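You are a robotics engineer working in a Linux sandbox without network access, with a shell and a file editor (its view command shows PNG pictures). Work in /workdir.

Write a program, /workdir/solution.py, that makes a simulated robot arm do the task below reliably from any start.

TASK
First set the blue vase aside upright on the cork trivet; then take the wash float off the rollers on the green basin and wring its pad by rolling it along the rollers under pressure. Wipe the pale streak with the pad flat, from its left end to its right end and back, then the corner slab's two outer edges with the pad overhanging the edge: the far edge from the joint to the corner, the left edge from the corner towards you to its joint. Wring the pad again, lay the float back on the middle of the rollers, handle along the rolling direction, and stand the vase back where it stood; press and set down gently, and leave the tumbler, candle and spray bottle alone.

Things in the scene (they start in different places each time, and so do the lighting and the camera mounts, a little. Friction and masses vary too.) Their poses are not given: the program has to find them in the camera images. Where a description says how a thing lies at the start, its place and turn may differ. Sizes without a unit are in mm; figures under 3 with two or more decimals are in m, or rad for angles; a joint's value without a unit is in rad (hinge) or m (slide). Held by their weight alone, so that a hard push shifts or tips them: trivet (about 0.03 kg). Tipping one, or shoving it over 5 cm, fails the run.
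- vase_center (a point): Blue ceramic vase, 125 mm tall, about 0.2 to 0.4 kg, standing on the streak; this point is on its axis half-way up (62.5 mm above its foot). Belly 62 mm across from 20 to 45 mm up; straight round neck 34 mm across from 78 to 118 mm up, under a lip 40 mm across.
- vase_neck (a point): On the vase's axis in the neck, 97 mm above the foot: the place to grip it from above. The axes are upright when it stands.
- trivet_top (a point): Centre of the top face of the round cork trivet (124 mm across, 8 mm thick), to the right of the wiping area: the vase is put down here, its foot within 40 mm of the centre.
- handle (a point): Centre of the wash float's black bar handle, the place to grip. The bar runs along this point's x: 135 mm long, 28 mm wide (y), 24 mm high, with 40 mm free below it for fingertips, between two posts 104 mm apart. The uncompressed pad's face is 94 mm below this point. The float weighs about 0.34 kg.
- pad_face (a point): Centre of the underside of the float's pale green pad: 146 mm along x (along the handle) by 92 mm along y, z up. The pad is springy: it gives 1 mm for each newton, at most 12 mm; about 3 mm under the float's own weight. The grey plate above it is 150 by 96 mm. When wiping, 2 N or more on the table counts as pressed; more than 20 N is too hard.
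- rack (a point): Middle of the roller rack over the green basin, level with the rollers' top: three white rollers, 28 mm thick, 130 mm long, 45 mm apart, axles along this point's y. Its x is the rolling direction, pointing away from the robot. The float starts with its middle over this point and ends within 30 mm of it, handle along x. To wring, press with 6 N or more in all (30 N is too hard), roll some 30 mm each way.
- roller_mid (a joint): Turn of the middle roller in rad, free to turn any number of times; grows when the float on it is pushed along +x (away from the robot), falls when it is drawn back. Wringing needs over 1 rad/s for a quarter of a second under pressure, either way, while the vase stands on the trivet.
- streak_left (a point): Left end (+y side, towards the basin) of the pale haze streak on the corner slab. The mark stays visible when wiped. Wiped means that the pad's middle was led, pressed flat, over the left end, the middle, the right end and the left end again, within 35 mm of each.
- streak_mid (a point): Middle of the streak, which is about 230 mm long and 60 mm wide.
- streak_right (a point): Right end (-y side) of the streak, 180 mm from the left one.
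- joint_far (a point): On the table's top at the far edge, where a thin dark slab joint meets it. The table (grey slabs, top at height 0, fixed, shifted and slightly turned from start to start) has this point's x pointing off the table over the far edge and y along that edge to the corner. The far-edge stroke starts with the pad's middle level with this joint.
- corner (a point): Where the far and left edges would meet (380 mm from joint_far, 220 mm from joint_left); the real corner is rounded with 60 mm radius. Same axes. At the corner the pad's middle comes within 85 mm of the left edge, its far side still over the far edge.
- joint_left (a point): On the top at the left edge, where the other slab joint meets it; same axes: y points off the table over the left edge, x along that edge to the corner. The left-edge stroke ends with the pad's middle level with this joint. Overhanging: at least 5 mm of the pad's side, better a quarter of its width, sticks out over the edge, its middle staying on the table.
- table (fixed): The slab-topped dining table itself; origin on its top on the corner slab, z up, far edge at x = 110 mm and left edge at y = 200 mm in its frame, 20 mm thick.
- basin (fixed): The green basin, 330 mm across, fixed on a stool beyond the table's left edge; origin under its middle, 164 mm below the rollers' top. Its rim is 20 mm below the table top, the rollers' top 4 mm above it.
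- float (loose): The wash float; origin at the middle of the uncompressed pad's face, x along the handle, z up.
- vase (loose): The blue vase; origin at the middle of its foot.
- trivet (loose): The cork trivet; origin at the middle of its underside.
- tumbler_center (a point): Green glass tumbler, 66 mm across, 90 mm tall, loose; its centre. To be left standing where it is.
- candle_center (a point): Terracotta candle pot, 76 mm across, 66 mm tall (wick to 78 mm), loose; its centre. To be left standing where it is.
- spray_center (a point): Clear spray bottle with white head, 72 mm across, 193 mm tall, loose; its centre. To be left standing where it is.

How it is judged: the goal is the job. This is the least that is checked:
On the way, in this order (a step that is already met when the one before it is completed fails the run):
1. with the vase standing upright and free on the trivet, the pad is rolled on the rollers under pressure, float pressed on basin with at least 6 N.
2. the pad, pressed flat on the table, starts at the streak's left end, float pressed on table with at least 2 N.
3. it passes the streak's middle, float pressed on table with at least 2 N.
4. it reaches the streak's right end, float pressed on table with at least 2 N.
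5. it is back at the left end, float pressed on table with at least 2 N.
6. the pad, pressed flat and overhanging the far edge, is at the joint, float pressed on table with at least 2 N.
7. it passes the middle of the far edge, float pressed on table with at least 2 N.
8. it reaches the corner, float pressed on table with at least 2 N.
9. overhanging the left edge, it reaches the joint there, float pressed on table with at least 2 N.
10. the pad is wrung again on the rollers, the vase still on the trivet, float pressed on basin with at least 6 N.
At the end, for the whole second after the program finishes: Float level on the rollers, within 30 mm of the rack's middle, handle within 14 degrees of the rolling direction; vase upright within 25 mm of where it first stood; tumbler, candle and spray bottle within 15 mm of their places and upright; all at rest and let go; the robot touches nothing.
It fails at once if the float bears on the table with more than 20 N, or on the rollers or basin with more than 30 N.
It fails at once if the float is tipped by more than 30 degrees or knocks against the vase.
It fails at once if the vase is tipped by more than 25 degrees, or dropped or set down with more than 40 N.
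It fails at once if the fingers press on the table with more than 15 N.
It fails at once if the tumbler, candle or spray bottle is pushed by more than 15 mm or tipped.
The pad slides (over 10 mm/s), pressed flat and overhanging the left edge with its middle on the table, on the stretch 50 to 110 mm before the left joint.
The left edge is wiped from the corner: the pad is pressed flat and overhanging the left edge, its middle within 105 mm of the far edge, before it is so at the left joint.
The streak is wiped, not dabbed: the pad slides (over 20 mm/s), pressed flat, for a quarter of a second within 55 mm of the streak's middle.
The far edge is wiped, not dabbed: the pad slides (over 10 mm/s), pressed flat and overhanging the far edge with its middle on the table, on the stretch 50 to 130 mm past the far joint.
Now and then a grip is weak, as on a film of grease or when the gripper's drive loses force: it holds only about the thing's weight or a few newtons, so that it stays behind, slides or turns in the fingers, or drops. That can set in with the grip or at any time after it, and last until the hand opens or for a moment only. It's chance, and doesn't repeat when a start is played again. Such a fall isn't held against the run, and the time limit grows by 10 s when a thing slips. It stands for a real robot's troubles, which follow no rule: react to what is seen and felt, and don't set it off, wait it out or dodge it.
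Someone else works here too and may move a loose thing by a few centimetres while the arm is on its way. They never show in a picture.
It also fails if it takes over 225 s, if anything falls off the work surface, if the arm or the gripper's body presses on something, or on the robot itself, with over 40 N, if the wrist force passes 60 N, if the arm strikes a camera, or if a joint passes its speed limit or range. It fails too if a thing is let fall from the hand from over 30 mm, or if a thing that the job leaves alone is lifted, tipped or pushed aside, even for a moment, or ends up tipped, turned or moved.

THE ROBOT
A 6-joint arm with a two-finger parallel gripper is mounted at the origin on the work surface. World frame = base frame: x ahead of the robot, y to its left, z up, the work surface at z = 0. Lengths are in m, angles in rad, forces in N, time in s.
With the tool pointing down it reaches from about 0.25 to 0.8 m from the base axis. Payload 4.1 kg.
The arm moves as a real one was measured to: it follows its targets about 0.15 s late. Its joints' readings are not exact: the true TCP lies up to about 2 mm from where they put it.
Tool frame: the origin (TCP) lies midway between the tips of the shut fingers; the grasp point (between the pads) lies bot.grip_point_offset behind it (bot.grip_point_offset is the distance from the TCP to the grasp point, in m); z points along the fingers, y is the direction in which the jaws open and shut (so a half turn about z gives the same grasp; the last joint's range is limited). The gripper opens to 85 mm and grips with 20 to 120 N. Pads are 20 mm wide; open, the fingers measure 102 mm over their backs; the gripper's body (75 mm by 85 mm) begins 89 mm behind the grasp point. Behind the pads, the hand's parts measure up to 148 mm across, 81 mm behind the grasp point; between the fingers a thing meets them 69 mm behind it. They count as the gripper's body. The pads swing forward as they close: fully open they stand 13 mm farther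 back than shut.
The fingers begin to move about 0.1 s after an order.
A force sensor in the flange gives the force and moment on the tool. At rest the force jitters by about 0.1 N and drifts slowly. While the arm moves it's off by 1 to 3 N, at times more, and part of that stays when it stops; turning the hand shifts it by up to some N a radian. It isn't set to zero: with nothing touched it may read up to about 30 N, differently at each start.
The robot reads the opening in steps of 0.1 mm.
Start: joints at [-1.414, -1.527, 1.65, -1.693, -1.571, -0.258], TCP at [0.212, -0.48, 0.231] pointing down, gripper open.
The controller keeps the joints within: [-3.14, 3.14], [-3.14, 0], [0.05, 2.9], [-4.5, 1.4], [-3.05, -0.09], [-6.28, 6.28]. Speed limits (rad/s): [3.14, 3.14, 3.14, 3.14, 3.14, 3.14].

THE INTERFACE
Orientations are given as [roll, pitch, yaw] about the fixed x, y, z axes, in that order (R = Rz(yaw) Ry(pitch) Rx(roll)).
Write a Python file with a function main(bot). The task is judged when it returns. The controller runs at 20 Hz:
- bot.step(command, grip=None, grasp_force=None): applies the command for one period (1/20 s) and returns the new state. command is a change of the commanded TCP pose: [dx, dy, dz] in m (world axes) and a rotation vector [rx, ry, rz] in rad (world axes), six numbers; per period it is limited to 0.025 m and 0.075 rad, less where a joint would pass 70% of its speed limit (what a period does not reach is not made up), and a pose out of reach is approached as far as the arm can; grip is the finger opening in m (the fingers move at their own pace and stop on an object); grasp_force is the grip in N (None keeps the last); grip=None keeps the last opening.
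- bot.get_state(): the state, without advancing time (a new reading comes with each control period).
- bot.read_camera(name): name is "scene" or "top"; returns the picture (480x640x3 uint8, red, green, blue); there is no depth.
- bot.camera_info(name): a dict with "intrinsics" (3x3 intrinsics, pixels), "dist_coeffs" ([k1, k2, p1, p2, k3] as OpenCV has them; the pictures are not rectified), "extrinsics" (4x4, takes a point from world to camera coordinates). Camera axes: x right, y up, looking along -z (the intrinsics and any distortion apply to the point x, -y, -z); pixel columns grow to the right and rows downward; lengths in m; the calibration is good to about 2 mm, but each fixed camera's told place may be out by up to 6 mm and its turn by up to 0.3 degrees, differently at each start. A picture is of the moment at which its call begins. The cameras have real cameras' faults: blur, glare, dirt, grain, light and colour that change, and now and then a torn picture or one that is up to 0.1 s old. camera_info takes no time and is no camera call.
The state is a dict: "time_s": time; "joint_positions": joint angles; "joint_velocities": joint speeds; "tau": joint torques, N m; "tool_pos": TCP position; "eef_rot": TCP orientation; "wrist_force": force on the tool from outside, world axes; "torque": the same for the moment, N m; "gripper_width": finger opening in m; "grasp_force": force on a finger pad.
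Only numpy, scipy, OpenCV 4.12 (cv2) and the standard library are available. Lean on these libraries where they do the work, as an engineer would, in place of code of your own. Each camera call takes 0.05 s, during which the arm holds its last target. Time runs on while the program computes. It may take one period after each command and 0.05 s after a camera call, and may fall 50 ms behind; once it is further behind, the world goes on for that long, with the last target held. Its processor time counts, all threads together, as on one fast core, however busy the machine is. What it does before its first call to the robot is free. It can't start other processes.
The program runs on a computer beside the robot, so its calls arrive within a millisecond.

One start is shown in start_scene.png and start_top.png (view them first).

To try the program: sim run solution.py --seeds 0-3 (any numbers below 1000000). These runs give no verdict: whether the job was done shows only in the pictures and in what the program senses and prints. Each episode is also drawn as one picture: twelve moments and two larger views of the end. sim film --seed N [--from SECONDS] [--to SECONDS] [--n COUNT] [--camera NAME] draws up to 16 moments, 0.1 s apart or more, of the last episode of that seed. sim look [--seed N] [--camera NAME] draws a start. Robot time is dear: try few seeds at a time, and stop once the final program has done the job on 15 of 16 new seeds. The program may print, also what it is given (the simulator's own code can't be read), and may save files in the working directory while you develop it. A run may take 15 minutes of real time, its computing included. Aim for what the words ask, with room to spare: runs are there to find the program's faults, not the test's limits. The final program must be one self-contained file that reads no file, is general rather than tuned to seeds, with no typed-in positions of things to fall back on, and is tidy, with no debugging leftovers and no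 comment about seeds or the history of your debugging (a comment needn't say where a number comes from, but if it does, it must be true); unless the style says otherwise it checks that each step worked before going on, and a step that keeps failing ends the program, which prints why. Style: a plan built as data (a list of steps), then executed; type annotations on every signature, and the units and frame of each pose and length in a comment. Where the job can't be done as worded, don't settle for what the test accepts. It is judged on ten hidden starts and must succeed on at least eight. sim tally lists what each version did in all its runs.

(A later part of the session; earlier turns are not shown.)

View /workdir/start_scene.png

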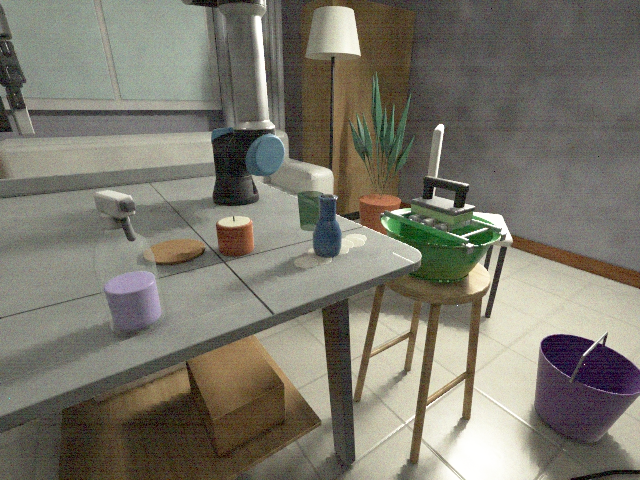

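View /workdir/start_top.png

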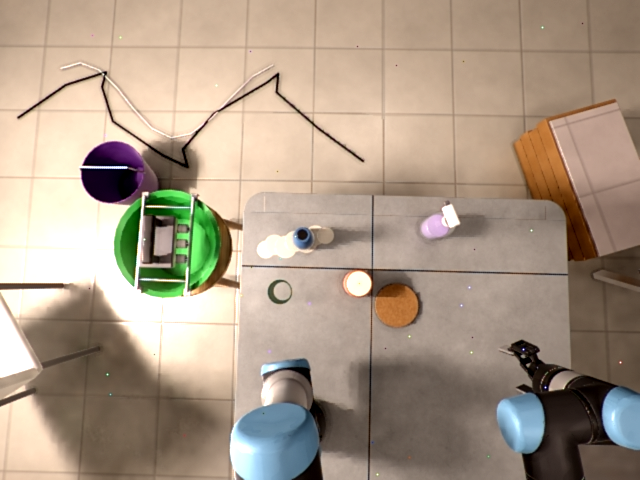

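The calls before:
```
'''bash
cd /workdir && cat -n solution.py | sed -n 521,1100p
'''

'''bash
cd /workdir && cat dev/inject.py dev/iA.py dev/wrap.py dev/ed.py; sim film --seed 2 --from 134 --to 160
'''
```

```text
   521	
   522	
   523	def inset(table: Array, poses: Array) -> Any:
   524	    """How far [m] the poses lie inside the table's far and left edges and its rounded corner."""
   525	    beyond = to_local(table, poses[..., :2]) - [FAR_EDGE, LEFT_EDGE] + CORNER_RADIUS
   526	    return (CORNER_RADIUS - np.linalg.norm(np.maximum(beyond, 0), axis=-1)
   527	            - np.minimum(beyond.max(-1), 0))
   528	
   529	
   530	def streak_penalty(table: Array, poses: Array) -> Array:
   531	    """Keeps the pad's middle on the table and, where the streak allows, its side off the stretch
   532	    of the left edge that is to be wiped last."""
   533	    middle, yaw = to_local(table, poses[..., :2]), poses[..., 3] - table[3]
   534	    side = middle[..., 1] + PAD_HALF[0] * np.abs(np.sin(yaw)) + PAD_HALF[1] * np.abs(np.cos(yaw))
   535	    early = (side > LEFT_EDGE + 0.001) & (middle[..., 0] < LEFT_JOINT + 0.055)
   536	    return np.where(inset(table, poses) < 0.015, np.inf, 2.4 * early)
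   537	
   538	
   539	# ------------------------------------------------------------------ moving
   540	
   541	PERIOD = 0.05  # [s]
   542	TURN_RATE = 1.0  # [rad/s]
   543	TRAVEL_HEIGHT = 0.225  # of the TCP, above all things [m]
   544	
   545	
   546	class Arm:
   547	    """Moves the downward-pointing tool along paths of TCP poses."""
   548	
   549	    def __init__(self, bot: Any) -> None:
   550	        self.bot = bot
   551	        self.state = bot.get_state()
   552	        self.target = np.append(self.state["tool_pos"], self.state["eef_rot"][2])
   553	        self.recent_lift: deque[float] = deque(maxlen=4)  # the wrist's last z readings [N]
   554	
   555	    def command(self, pose: Array, **fingers: float) -> None:
   556	        """One control period towards a pose."""
   557	        change = np.clip(pose - self.target, [-0.024] * 3 + [-0.07], [0.024] * 3 + [0.07])
   558	        self.state = self.bot.step([*change[:3], 0, 0, change[3]], **fingers)
   559	        self.target = self.target + change
   560	        self.recent_lift.append(self.state["wrist_force"][2])
   561	
   562	    def halt(self) -> None:
   563	        """Stop where the tool is, rather than at the target, which is ahead of it."""
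   564	        lag = (self.state["eef_rot"][2] - self.target[3] + np.pi) % (2 * np.pi) - np.pi  # [rad]
   565	        here = np.append(self.state["tool_pos"], self.target[3] + lag)
   566	        for _ in range(7):
   567	            self.command(here)
   568	
   569	    def wait(self, seconds: float, **fingers: float) -> Array:
   570	        """Hold still; the mean wrist force [N, world axes] meanwhile."""
   571	        forces = []
   572	        for _ in range(round(seconds / PERIOD)):
   573	            self.command(self.target, **fingers)
   574	            forces.append(self.state["wrist_force"])
   575	        return np.mean(forces, 0)
   576	
   577	    def force(self) -> Array:
   578	        """The wrist force [N, world axes] at rest, with the sensor's offset still in it."""
   579	        return self.wait(0.3)
   580	
   581	    def tool_force(self) -> Array:
   582	        """The wrist force [N] in axes that turn with the hand, as the sensor's offset does."""
   583	        return turned(self.state["wrist_force"], -self.state["eef_rot"][2])
   584	
   585	    def follow(self, path: Any, speed: float, until: Callable[[], bool] = lambda: False,
   586	               limit: float = 15.0) -> bool:
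   587	        """Run through the poses at `speed` [m/s] and come to rest; True if `until` ended the move
   588	        early. Fails if the wrist force changes by more than `limit` [N]."""
   589	        path = np.vstack([self.target, path])
   590	        legs = np.diff(path, axis=0)
   591	        times = np.append(0, np.cumsum(np.maximum(np.linalg.norm(legs[:, :3], axis=1) / speed,
   592	                                                  np.abs(legs[:, 3]) / TURN_RATE)))
   593	        if times[-1] < 0.002:
   594	            return False
   595	        ramp = int(np.clip(speed / 0.02, 3, 11))  # periods
   596	        clock = np.pad(np.linspace(0, times[-1], int(times[-1] / PERIOD) + 2),
   597	                       (ramp // 2, ramp // 2 + 6), "edge")
   598	        clock = ndimage.uniform_filter1d(clock, ramp, mode="nearest")
   599	        before = self.tool_force()
   600	        limit += 3.0 * np.ptp(path[:, 3])  # turning the hand shifts the reading
   601	        for pose in np.column_stack([np.interp(clock, times, column) for column in path.T]):
   602	            self.command(pose)
   603	            bumped = np.linalg.norm(self.tool_force() - before) > limit
   604	            if bumped or until():
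   605	                self.halt()
   606	                if bumped:
   607	                    raise StepFailed("the hand met something in its way")
   608	                return True
   609	        return False
   610	
   611	    def to_height(self, height: float, speed: float, until: Callable[[], bool] = lambda: False,
   612	                  limit: float = 15.0) -> bool:
   613	        """Move straight up or down to a TCP height [m]; otherwise as `follow`."""
   614	        return self.follow(self.target + (height - self.target[2]) * Z, speed, until, limit)
   615	
   616	    def lower_until(self, height: float, speed: float, force: float) -> bool:
   617	        """Sink to a TCP height [m]; True if the wrist's z reading passed `force` [N] on the way."""
   618	        while self.to_height(height, speed, lambda: self.state["wrist_force"][2] > force, 30.0):
   619	            if self.force()[2] > force - 1.5:
   620	                return True
   621	        return False
   622	
   623	    def travel(self, pose: Array) -> None:
   624	        """Take the empty hand to a pose, passing above everything."""
   625	        if self.target[2] < TRAVEL_HEIGHT - 0.001:
   626	            self.to_height(TRAVEL_HEIGHT, 0.2, limit=40.0)
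   627	        self.follow(pose + max(TRAVEL_HEIGHT - pose[2], 0) * Z, 0.4)
   628	        if pose[2] < TRAVEL_HEIGHT:
   629	            self.to_height(pose[2], 0.15)
   630	
   631	    def set_fingers(self, opening: float, rate: float, force: float) -> None:
   632	        """Change the opening [m] at a rate [m/s], with a grip force [N]."""
   633	        start = self.state["gripper_width"]
   634	        for width in np.linspace(start, opening, int(abs(opening - start) / rate / PERIOD) + 2):
   635	            self.command(self.target, grip=float(width), grasp_force=force)
   636	        self.wait(0.3)
   637	
   638	
   639	# ------------------------------------------------------------------ the job's skills
   640	
   641	HIGH_HOVER = 0.115  # z [m] of a carried thing's origin if it has to pass over the others
   642	EMPTY_WIDTH = 0.010  # [m]; fingers closer than this hold nothing
   643	END_TOLERANCE = 0.032  # [m] by which an obstacle may keep the pad from a stroke's end
   644	
   645	
   646	class Job:
   647	    """What is known of the scene, and the skills that the plan is made of."""
   648	
   649	    def __init__(self, bot: Any) -> None:
   650	        self.bot = bot
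   651	        self.arm = Arm(bot)
   652	        self.park = np.append(self.arm.target[:3], 0.0)  # TCP pose out of both cameras' way
   653	        self.top, self.scene = (Camera(bot.camera_info(name)) for name in ("top", "scene"))
   654	        self.poses: dict[str, Array] = {}  # of the things, world frame
   655	        self.first_match: dict[str, dict[Camera, float]] = {}  # each thing's scores at the start
   656	        self.alarms: list[Array] = []  # poses to which a glance has said that something was moved
   657	        self.vase_home = np.zeros(4)  # pose
   658	        self.held: Optional[str] = None
   659	        self.held_width = 0.0  # [m]
   660	        self.held_weight = 0.0  # [N]
   661	        self.free_views: list[View] = []  # the last ones taken with the arm out of the way
   662	        self.misses: dict[str, float] = {}  # how far obstacles keep the pad from its courses [m]
   663	
   664	    def report(self, text: str) -> None:
   665	        """Print a line of progress."""
   666	        print(f"{self.arm.state['time_s']:6.1f} s  {text}")
   667	
   668	    # -------------------------------------------------------------- looking
   669	
   670	    def view(self, camera: Camera, frames: int = 3) -> View:
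   671	        """A picture of the still scene; the median of some frames drops grain and torn ones."""
   672	        name = "top" if camera is self.top else "scene"
   673	        image = np.sort([self.bot.read_camera(name) for _ in range(frames)], 0)[frames // 2]
   674	        return View(camera, np.log(cv2.GaussianBlur(image.astype(np.float32), (0, 0), 0.7) + 20))
   675	
   676	    def survey(self) -> None:
   677	        """Find everything, and correct the cameras by where they show the hand."""
   678	        views = [self.view(self.top, 5), self.view(self.scene, 5)]
   679	        poses = find_all(views, slack=3)
   680	        landmarks = shared_landmarks(views, poses)
   681	
   682	        towards_camera = self.scene.place - poses["table"][:3]
   683	        yaw = np.arctan2(towards_camera[1], towards_camera[0])
   684	        self.arm.wait(PERIOD, grip=0.085)
   685	        self.arm.travel(np.array([*self.top.place[:2], TRAVEL_HEIGHT, yaw]))
   686	        landmarks.append(hand_landmark(self.view(self.top), KNUCKLES, self.arm.target,
   687	                                       np.array([X, Y])))
   688	        self.arm.wait(PERIOD, grip=0.0)
   689	        self.arm.travel(np.array([*poses["table"][:2], TRAVEL_HEIGHT, yaw]))
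   690	        landmarks.append(hand_landmark(self.view(self.scene).change_since(views[1]), SHUT_HAND,
   691	                                       self.arm.target, np.array([[*turned(Y[:3], yaw), 0], Z])))
   692	        self.arm.wait(PERIOD, grip=OPENING)
   693	        adjust_cameras([self.top, self.scene], landmarks)
   694	
   695	        self.poses, self.free_views = find_all(views, slack=1), views
   696	        for name, pose in self.poses.items():
   697	            self.first_match[name] = {view.camera: view.scores(MODELS[name], pose) for view in views}
   698	            if max(self.first_match[name].values()) < LEAST_MATCH:
   699	                raise StepFailed(f"the {name} is not seen")
   700	        self.vase_home = self.poses["vase"].copy()
   701	
   702	    def rest_height(self, name: str, pose: Array) -> float:
   703	        """Height [m] of a loose thing's origin when it stands at a pose."""
   704	        if name == "float":
   705	            ground = 0.0 if inset(self.poses["table"], pose) > 0 else ROLLER_TOP
   706	            return ground - FLOAT_WEIGHT / PAD_STIFFNESS
   707	        on_trivet = name == "vase" and apart(pose, self.poses["trivet"]) < TRIVET_RADIUS
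   708	        return TRIVET_TOP if on_trivet else 0.0
   709	
   710	    def can_rest(self, name: str, pose: Array) -> bool:
   711	        """Whether the vase or the float would stand firm at a pose."""
   712	        if name == "float":
   713	            return bool(inset(self.poses["table"], pose) > 0.008
   714	                        or apart(pose, self.poses["rack"]) < 0.04)
   715	        return bool(abs(apart(pose, self.poses["trivet"]) - TRIVET_RADIUS) > VASE_FOOT_RADIUS)
   716	
   717	    def locate(self, views: Sequence[View], name: str, reach: float = 0.06,
   718	               turn: float = 0.4) -> Optional[Array]:
   719	        """A loose thing's pose within `reach` [m] and `turn` [rad] of its last one, from the views
   720	        that show it."""
   721	        model = MODELS[name]
   722	        pose = search(views, model, self.poses[name], (reach, reach, 0 if name in ROUND else turn))
   723	        pose[2] = self.rest_height(name, pose)
   724	        showing = [view for view in views if view.scores(model, refine([view], name, pose))
   725	                   > max(0.6 * self.first_match[name][view.camera], FAIR_MATCH)]
   726	        return refine(showing, name, pose) if showing else None
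   727	
   728	    def glance(self, under_hand: Optional[str] = None) -> list[str]:
   729	        """Look past the arm for loose things that have been moved; their names. The top camera
   730	        cannot judge the thing that is `under_hand`."""
   731	        pairs = list(zip([self.view(self.top), self.view(self.scene)], self.free_views))
   732	        moved = []
   733	        for name in LOOSE:
   734	            old, model = self.poses[name], MODELS[name]
   735	            usable = pairs[1:] if name == under_hand else pairs
   736	            if name == self.held or any(
   737	                    now.scores(model, old) > max(0.85 * before.scores(model, old), 0.18)
   738	                    for now, before in usable):
   739	                continue
   740	            views = [now for now, _ in usable]
   741	            new = self.locate(views, name)
   742	            if new is None or apart(new, old) < 0.008 \
   743	                    or total_score(views, model, new) < total_score(views, model, old) + 0.12 \
   744	                    or any(apart(new, alarm) < 0.005 for alarm in self.alarms):  # a refuted one
   745	                continue
   746	            self.report(f"the {name} has been moved by {1000 * apart(new, old):.0f} mm")
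   747	            self.poses[name] = new
   748	            self.alarms.append(new)
   749	            moved.append(name)
   750	        return moved
   751	
   752	    def inspect(self, wanted: str) -> None:
   753	        """Take the arm out of the way and measure all loose things anew; `wanted` must be seen."""
   754	        self.arm.travel(self.park)
   755	        self.free_views = [self.view(self.top, 5), self.view(self.scene, 5)]
   756	        for name in LOOSE:
   757	            pose = self.locate(self.free_views, name)
   758	            if pose is None and name == wanted:
   759	                pose = self.locate(self.free_views, name, 0.18, np.pi / 2)
   760	            if pose is not None:
   761	                self.poses[name] = pose
   762	            elif name == wanted:
   763	                raise StepFailed(f"the {name} is not seen standing")
   764	
   765	    def find_streak(self) -> None:
   766	        """Find the streak, on which the vase stood. It can be faint, so new views are pooled with
   767	        the last free ones: the arm's shadow helps where glare hides it."""
   768	        views = [replace(view, half_contrast=0.03)
   769	                 for view in (*self.free_views, self.view(self.top, 5), self.view(self.scene, 5))]
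   770	        centre = np.append(self.vase_home[:3], self.poses["table"][3])
   771	        pose = refine(views, "streak", search(views, MODELS["streak"], centre, (0.025, 0.10, 0.8)))
   772	        if max(view.scores(MODELS["streak"], pose) for view in views) < FAIR_MATCH:
   773	            raise StepFailed("the streak is not seen")
   774	        self.poses["streak"] = pose
< truncated lines 255-297 >
   818	        shifts = lattice(span(0.04, 0.002), [0], span(0.024, 0.001))  # [m], hand's frame
   819	        scores = self.view(self.scene).scores(MODELS[self.held],
   820	                                              np.insert(to_world(pose, shifts), 3, pose[3], -1))
   821	        in_place = (np.abs(shifts) <= [0.008, 0, 0.003]).all(-1)
   822	        if self.grip_is_off() or scores.max() > scores[in_place].max() + 0.05:
   823	            raise StepFailed(f"the {self.held} has slipped")
   824	
   825	    def pick(self, name: str) -> None:
   826	        """Grip the vase or the float where it stands, and lift it a little."""
   827	        grip, pose = GRIPS[name], self.poses[name]
   828	        tcp = (self.with_free_fingers(pose) if name == "vase" else pose) + self.tcp_offset(name)
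   829	        self.arm.wait(PERIOD, grip=OPENING)
   830	        self.arm.travel(tcp + (pose[2] + grip.top + 0.015 - tcp[2]) * Z)
   831	        if name in self.glance(name):
   832	            raise StepFailed(f"the {name} is no longer under the hand")
   833	        self.arm.to_height(tcp[2], 0.04, limit=8.0)
   834	        if name in self.glance(name):
   835	            raise StepFailed(f"the {name} is no longer between the fingers")
   836	        empty = np.mean(self.arm.recent_lift)
   837	        self.arm.set_fingers(grip.width - 0.004, 0.05, grip.force)
   838	        self.arm.wait(0.4, grip=0.0)
   839	        self.held, self.held_width = name, self.arm.state["gripper_width"]
   840	        if abs(self.held_width - grip.width) > 0.006:
   841	            raise StepFailed(f"the fingers closed to {1000 * self.held_width:.0f} mm on the {name}")
   842	        if self.grip_is_off():
   843	            raise StepFailed(f"the grip on the {name} is weak")
   844	        self.lift()
   845	        self.held_weight = empty - np.mean(self.arm.recent_lift)
   846	
   847	    def lift(self) -> None:
   848	        """Raise the held thing to the low carrying height and check the grip."""
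   849	        self.arm.to_height(GRIPS[self.held].hover + self.tcp_offset(self.held)[2], 0.05, limit=30.0)
   850	        self.check_grip()
   851	
   852	    def carry(self, goal: Array) -> None:
   853	        """Take the held thing to hang above a goal pose: round the other things, or else over them."""
   854	        name, grip, offset = self.held, GRIPS[self.held], self.tcp_offset(self.held)
   855	        obstacles = self.obstacles("vase", "trivet") if name == "vase" else self.obstacles()
   856	        for height in (grip.hover, HIGH_HOVER):
   857	            start, end = (pose + (height - pose[2]) * Z for pose in (self.held_pose(), goal))
   858	            if np.allclose(start, end, atol=0.001):
   859	                return
   860	            path = plan_carry(start, end, self.bulks(name), obstacles, self.poses["table"])
   861	            if path is not None:
   862	                break
   863	        else:
   864	            raise StepFailed(f"there is no way for the {name}")
   865	        if height == grip.hover:
   866	            self.follow_watchfully(path + offset, grip.speed,
   867	                                   (-np.inf, max(0.6 * self.held_weight, 1.4)))
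   868	        else:
   869	            self.arm.to_height(height + offset[2], 0.15)
   870	            self.arm.follow(path + offset, grip.speed)
   871	        self.lift()
   872	
   873	    def follow_watchfully(self, path: Array, speed: float, leeway: tuple[float, float]) -> None:
   874	        """Follow TCP poses at `speed` [m/s], stopping to check the grip if it feels wrong or if the
   875	        wrist's z reading changes by more than the `leeway` (down, up) [N]. The float is first
   876	        brought over something that it can rest on."""
   877	
   878	        def must_stop() -> bool:
   879	            state = self.arm.state
   880	            steady = leeway[0] < np.mean(self.arm.recent_lift) - loaded < leeway[1]
   881	            return (not steady or self.grip_is_off()) and (
   882	                self.held == "vase" or self.can_rest("float", state["tool_pos"])
   883	                or state["gripper_width"] < EMPTY_WIDTH)
   884	
   885	        for _ in range(4):
   886	            loaded = np.mean(self.arm.recent_lift)
   887	            if not self.arm.follow(path, speed, must_stop):
   888	                return
   889	            self.check_grip()
   890	            change = self.arm.force()[2] - loaded
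   891	            if abs(change) > 2.3:
   892	                raise StepFailed(f"the load on the {self.held} has changed by {change:.1f} N")
   893	            reached = np.linalg.norm((path - self.arm.target) * [1, 1, 1, 0.1], axis=1).argmin()
   894	            path = path[min(reached + 1, len(path) - 1):]
   895	        raise StepFailed("the load on the wrist keeps changing")
   896	
   897	    def touch_down(self) -> float:
   898	        """Lower the held thing until it bears on what is below; the wrist's z reading [N] while it
   899	        hung free."""
   900	        rest = self.rest_height(self.held, self.held_pose()) + self.tcp_offset(self.held)[2]
   901	        free = self.arm.force()[2]
   902	        if self.held == "float":
   903	            self.arm.lower_until(rest - 0.001, 0.02, free + 5.0)
   904	        elif not self.arm.lower_until(rest + 0.004, 0.012, free + 4.0):
   905	            self.arm.lower_until(rest - 0.004, 0.004, free + 2.5)
   906	        return free
   907	
   908	    def let_go(self) -> None:
   909	        """Set the held thing down, where it is if it can stand there, and open the hand."""
   910	        name = self.held
   911	        if self.arm.state["gripper_width"] > EMPTY_WIDTH:
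   912	            if not self.can_rest(name, self.held_pose()):
   913	                self.arm.follow(np.append(self.refuge(name), self.arm.target[2:]), 0.1)
   914	            self.touch_down()
   915	        self.arm.set_fingers(OPENING, 0.05, GRIPS[name].force)
   916	        self.poses[name] = self.held_pose()
   917	        self.poses[name][2] = self.rest_height(name, self.held_pose())
   918	        self.held = None
   919	
   920	    def refuge(self, name: str) -> Array:
   921	        """A firm place (x, y) [m] for the held thing: the rack, or just off the trivet's rim."""
   922	        if name == "float":
   923	            return self.poses["rack"][:2]
   924	        centre = self.poses["trivet"][:2]
   925	        outward = self.held_pose()[:2] - centre
   926	        return centre + outward / np.linalg.norm(outward) * (TRIVET_RADIUS + VASE_FOOT_RADIUS + 0.004)
   927	
   928	    def recover(self, name: Optional[str]) -> None:
   929	        """After a failure: empty the hand, step back and find the thing in question again."""
   930	        if self.held:
   931	            self.let_go()
   932	        if name:
   933	            self.inspect(name)
   934	        else:
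   935	            self.arm.travel(self.park)
   936	
   937	    def put(self, place: str, tolerance: float) -> None:
   938	        """Set the held thing down on the "trivet", the "rack" or the vase's "home", and see that it
   939	        stands within `tolerance` [m] of that place."""
   940	        name = self.held
   941	
   942	        def goal() -> Array:
   943	            pose = self.vase_home if place == "home" else self.poses[place]
   944	            if name == "float":
   945	                return pose
   946	            return self.with_free_fingers(pose + (self.rest_height(name, pose) - pose[2]) * Z)
   947	
   948	        self.carry(goal())
   949	        if place in self.glance():
   950	            self.carry(goal())
   951	        self.let_go()
   952	        self.inspect(name)
   953	        miss, askew = apart(self.poses[name], goal()), abs(self.poses[name][3] - goal()[3])
   954	        self.report(f"the {name} stands {1000 * miss:.0f} mm from its place")
   955	        if miss > tolerance or (name == "float" and askew > 0.15):
   956	            raise StepFailed(f"the {name} is not in its place")
   957	
   958	    # -------------------------------------------------------------- wringing and wiping
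   959	
   960	    def rub(self, plan_strokes: Callable[["Job"], list[Array]], force: float, speed: float) -> None:
   961	        """Press the pad on with `force` [N] and lead it at `speed` [m/s] along the planned strokes
   962	        of float poses. The pad is a spring, so keeping the height keeps the force."""
   963	        self.glance()
   964	        strokes = plan_strokes(self)
   965	        self.carry(strokes[0][0])
   966	        if self.glance():
   967	            strokes = plan_strokes(self)
   968	            self.carry(strokes[0][0])
   969	        free = self.touch_down()
   970	        pressed = self.arm.force()[2] - free
   971	        nominal = (self.rest_height("float", self.held_pose()) - self.held_pose()[2]) \
   972	            * PAD_STIFFNESS + FLOAT_WEIGHT
   973	        if abs(pressed - nominal) > 4.0:
   974	            raise StepFailed(f"the pad bears {pressed:.1f} N where {nominal:.1f} N were expected")
   975	        height = self.arm.target[2] - (force - (pressed + nominal) / 2) / PAD_STIFFNESS
   976	        self.arm.to_height(height, 0.015)
   977	        first = self.arm.force()[2] - free
   978	        if first < force - 2.5:
   979	            raise StepFailed(f"the pad takes no more than {first:.1f} N")
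   980	        for stroke in strokes:
   981	            self.follow_watchfully(stroke + np.outer(height - stroke[:, 2], Z), speed, (-2.5, 3.0))
   982	        last = self.arm.force()[2]
   983	        self.lift()
   984	        last -= self.arm.force()[2]
   985	        self.report(f"pressed with {first:.1f} N at the start, {last:.1f} N at the end")
   986	        if last < force - 2.8:
   987	            raise StepFailed("the pad did not stay pressed")
   988	
   989	    def wringing_strokes(self) -> list[Array]:
   990	        """To and fro on the rollers."""
   991	        rack = self.poses["rack"]
   992	        return [np.append(to_world(rack, [x, 0, 0]), rack[3])[None]  # x [m], rack frame
   993	                for x in (0, 0.03, -0.03, 0)]
   994	
   995	    def note_miss(self, what: str, course: Array, path: Array) -> None:
   996	        """Record how far a path stays from its course's ends and middle."""
   997	        self.misses[what] = max(apart(path, course[k]).min() for k in (0, len(course) // 2, -1))
   998	        self.report(f"the path passes within {1000 * self.misses[what]:.0f} mm of the ends and "
   999	                    f"middle of {what}")
  1000	
  1001	    def streak_strokes(self) -> list[Array]:
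  1002	        """From the streak's left end to its right end and back. If the trivet lies on the right
  1003	        end, the pad slides it aside a little."""
  1004	        streak, table = self.poses["streak"], self.poses["table"]
  1005	        places = to_world(streak, np.linspace([0, 0.09, 0], [0, -0.09, 0], 37))  # [m], streak frame
  1006	        course = np.insert(places, 3, streak[3], -1)
  1007	
  1008	        def plan(nudge: float) -> Array:  # the pad may push the trivet by less than nudge [m]
  1009	            trivet = replace(BULKS["trivet"][0], radius=TRIVET_RADIUS - nudge)
  1010	            obstacles = [*self.obstacles("trivet", "vase"), (self.poses["trivet"], trivet)]
  1011	            return plan_stroke(course, 0.09, self.bulks("float"), obstacles,
  1012	                               lambda poses: streak_penalty(table, poses))
  1013	
  1014	        path = plan(0.0)
  1015	        for nudge in (0.02, 0.04):
  1016	            miss = apart(path[-1], course[-1])
  1017	            if miss > END_TOLERANCE - 0.004:
  1018	                nudging = plan(nudge)
  1019	                if apart(nudging[-1], course[-1]) < miss - 0.003:
  1020	                    path = nudging
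  1021	        self.note_miss("the streak", course, path)
  1022	        return [path, path[::-1]]
  1023	
  1024	    def edge_strokes(self) -> list[Array]:
  1025	        """The far edge from its joint to the corner, then the left edge to its joint."""
  1026	        course = edge_course(self.poses["table"])
  1027	        path = plan_stroke(course, 0.012, self.bulks("float"), self.obstacles(),
  1028	                           lambda poses: np.zeros(poses.shape[:-1]))
  1029	        self.note_miss("the edges", course, path)
  1030	        return [path]
  1031	
  1032	
  1033	# ------------------------------------------------------------------ the plan
  1034	
  1035	@dataclass(frozen=True)
  1036	class Step:
  1037	    """One step of the job."""
  1038	    title: str
  1039	    holding: Optional[str]  # what must be in the hand; it is picked up first if it is not
  1040	    skill: Callable[..., None]  # a method of Job, which checks its own result
  1041	    arguments: tuple[Any, ...] = ()
  1042	
  1043	
  1044	PLAN = [  # Job.put takes a tolerance [m]; Job.rub takes a force [N] and a speed [m/s]
  1045	    Step("survey the scene", None, Job.survey),
  1046	    Step("set the vase on the trivet", "vase", Job.put, ("trivet", 0.025)),
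  1047	    Step("wring the pad", "float", Job.rub, (Job.wringing_strokes, 9.5, 0.06)),
  1048	    Step("find the streak", "float", Job.find_streak),
  1049	    Step("wipe the streak", "float", Job.rub, (Job.streak_strokes, 7.0, 0.07)),
  1050	    Step("wipe the far and left edges", "float", Job.rub, (Job.edge_strokes, 7.0, 0.07)),
  1051	    Step("wring the pad again", "float", Job.rub, (Job.wringing_strokes, 9.5, 0.06)),
  1052	    Step("lay the float on the rollers", "float", Job.put, ("rack", 0.018)),
  1053	    Step("stand the vase where it stood", "vase", Job.put, ("home", 0.015)),
  1054	]
  1055	TRIES = 4
  1056	
  1057	
  1058	def run_step(job: Job, step: Step) -> bool:
  1059	    """Try a step until it works; False if it keeps failing."""
  1060	    job.report(step.title)
  1061	    for attempt in range(TRIES):
  1062	        try:
  1063	            if attempt:
  1064	                job.recover(step.holding)
  1065	            if step.holding and not job.held:
  1066	                job.pick(step.holding)
  1067	            step.skill(job, *step.arguments)
  1068	            return True
  1069	        except StepFailed as failure:
  1070	            job.report(f"try {attempt + 1} failed: {failure}")
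  1071	    return False
  1072	
  1073	
  1074	def main(bot: Any) -> None:
  1075	    """Carry out the plan."""
  1076	    job = Job(bot)
  1077	    for step in PLAN:
  1078	        if not run_step(job, step):
  1079	            job.report(f"STOPPED: could not {step.title} in {TRIES} tries, for the reasons above")
  1080	            return
  1081	    blocked = [f"something in the way kept the pad {1000 * miss:.0f} mm from part of {what}"
  1082	               for what, miss in job.misses.items() if miss > END_TOLERANCE]
  1083	    job.report("NOT DONE AS WORDED: " + "; ".join(blocked) if blocked else "done")
```

```text
import sys;sys.path.insert(0,'/workdir/dev');sys.path.insert(0,'/workdir')
import numpy as np, wrap, solution as S
def make(faults):
    # fault: (step title, calling function, seconds into it, duration or None for until opened)
    def main(bot):
        todo=list(faults);st=dict(title='',t=0,on=None,fake=None);r0=S.Job.report;J=[]
        def rep(s,t):
            J[:]=[s]
            if any(t==p.title for p in S.PLAN): st.update(title=t,t=0)
            r0(s,t)
        S.Job.report=rep
        class B:
            grip_point_offset=bot.grip_point_offset;camera_info=staticmethod(bot.camera_info);get_state=staticmethod(bot.get_state);read_camera=staticmethod(bot.read_camera)
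            def step(s,c,**k):
                names=[sys._getframe(i).f_code.co_name for i in range(2,7)]
                if todo and st['on'] is None and st['title']==todo[0][0] and 'follow' in names and names[names.index('follow')+1:][:2]==['follow_watchfully',todo[0][1]]:
                    st['t']+=.05
                    if st['t']>=todo[0][2]:
                        f=todo.pop(0);x=bot.get_state();st.update(on=f[3] or 1e9,fake=(x['gripper_width'],x['grasp_force']),t=0);print('INJECT',x['time_s'],f)
                        k=dict(grip=.0415 if J[0].held=='vase' else .0295)
                elif st['on'] is not None:
                    st['on']-=.05
                    if 'grip' in k:
                        if k['grip']>(.042 if J[0].held=='vase' else .03): st['on']=None
                        else: k={}
                    elif st['on']<=0: k=dict(grip=0.)
                    if st['on'] is not None and st['on']<-.3: st['on']=None
                x=dict(bot.step(c,**k))
                if st['on'] is not None: x['gripper_width'],x['grasp_force']=st['fake']
                return x
        try: wrap.main(B())
        finally: S.Job.report=r0
    return main
import sys;sys.path.insert(0,'/workdir/dev')
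import inject
main=inject.make([('wipe the streak','carry',1.3,0.15),('stand the vase where it stood','carry',0.75,None)])
import sys,time,pickle,numpy as np,cv2,traceback
sys.path.insert(0,'/workdir')
import solution as S
class Bot:
    def __init__(s,b): s.b=b;s.grip_point_offset=b.grip_point_offset;s.log=[];s.camera_info=b.camera_info;s.get_state=b.get_state;s.read_camera=b.read_camera
    def step(s,c,**k):
        st=s.b.step(c,**k);s.log.append([st['time_s'],*st['tool_pos'],st['eef_rot'][2],*st['wrist_force'],st['gripper_width'],st['grasp_force'],*st['torque'],*c[:3]]);return st
def main(bot):
    b=Bot(bot);shots=[];J=[];ev=[]
    v0=S.Job.view;r0=S.Job.report;a0=S.adjust_cameras
    def view(s,cam,frames=3):
        v=v0(s,cam,frames);J[:]=[s]
        shots.append(dict(t=bot.get_state()['time_s'],cam='top' if cam is s.top else 'scene',img=cv2.imencode('.jpg',(np.exp(v.image)-19.5).astype(np.uint8),[1,97,7,0x111111])[1],tcp=s.arm.target.copy(),held=s.held,poses={k:p.copy() for k,p in s.poses.items()},by=sys._getframe(1).f_code.co_name,by2=sys._getframe(2).f_code.co_name));return v
    def rep(s,t): ev.append((s.arm.state['time_s'],t));r0(s,t)
    S.Job.view=view;S.Job.report=rep
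    try: S.main(b)
    except Exception: print(traceback.format_exc())
    finally: S.Job.view=v0;S.Job.report=r0
    j=J[0];name='/workdir/data/r_%d.pk'%int(time.time()*1000)
    print('stops',[round(s['t']) for s in shots if s['by2']=='follow_watchfully'])
    print(name,'moved', {n:round(float(S.apart(j.poses[n],[s for s in shots if s['poses']][0]['poses'][n]))*1e3,1) for n in S.LOOSE} if j.poses else '')
    pickle.dump(dict(log=np.array(b.log),shots=shots,ev=ev,cams={'top':vars(j.top),'scene':vars(j.scene)},info={n:bot.camera_info(n) for n in('top','scene')},poses=j.poses,clear={k:list(v.values()) for k,v in j.first_match.items()}),open(name,'wb'))
s=open('/workdir/solution.py').read()
def R(a,b):
    global s
    assert s.count(a)==1,(s.count(a),a)
    s=s.replace(a,b);open('/workdir/solution.py','w').write(s)
picture: /workdir/pics/part_5_2.png
```

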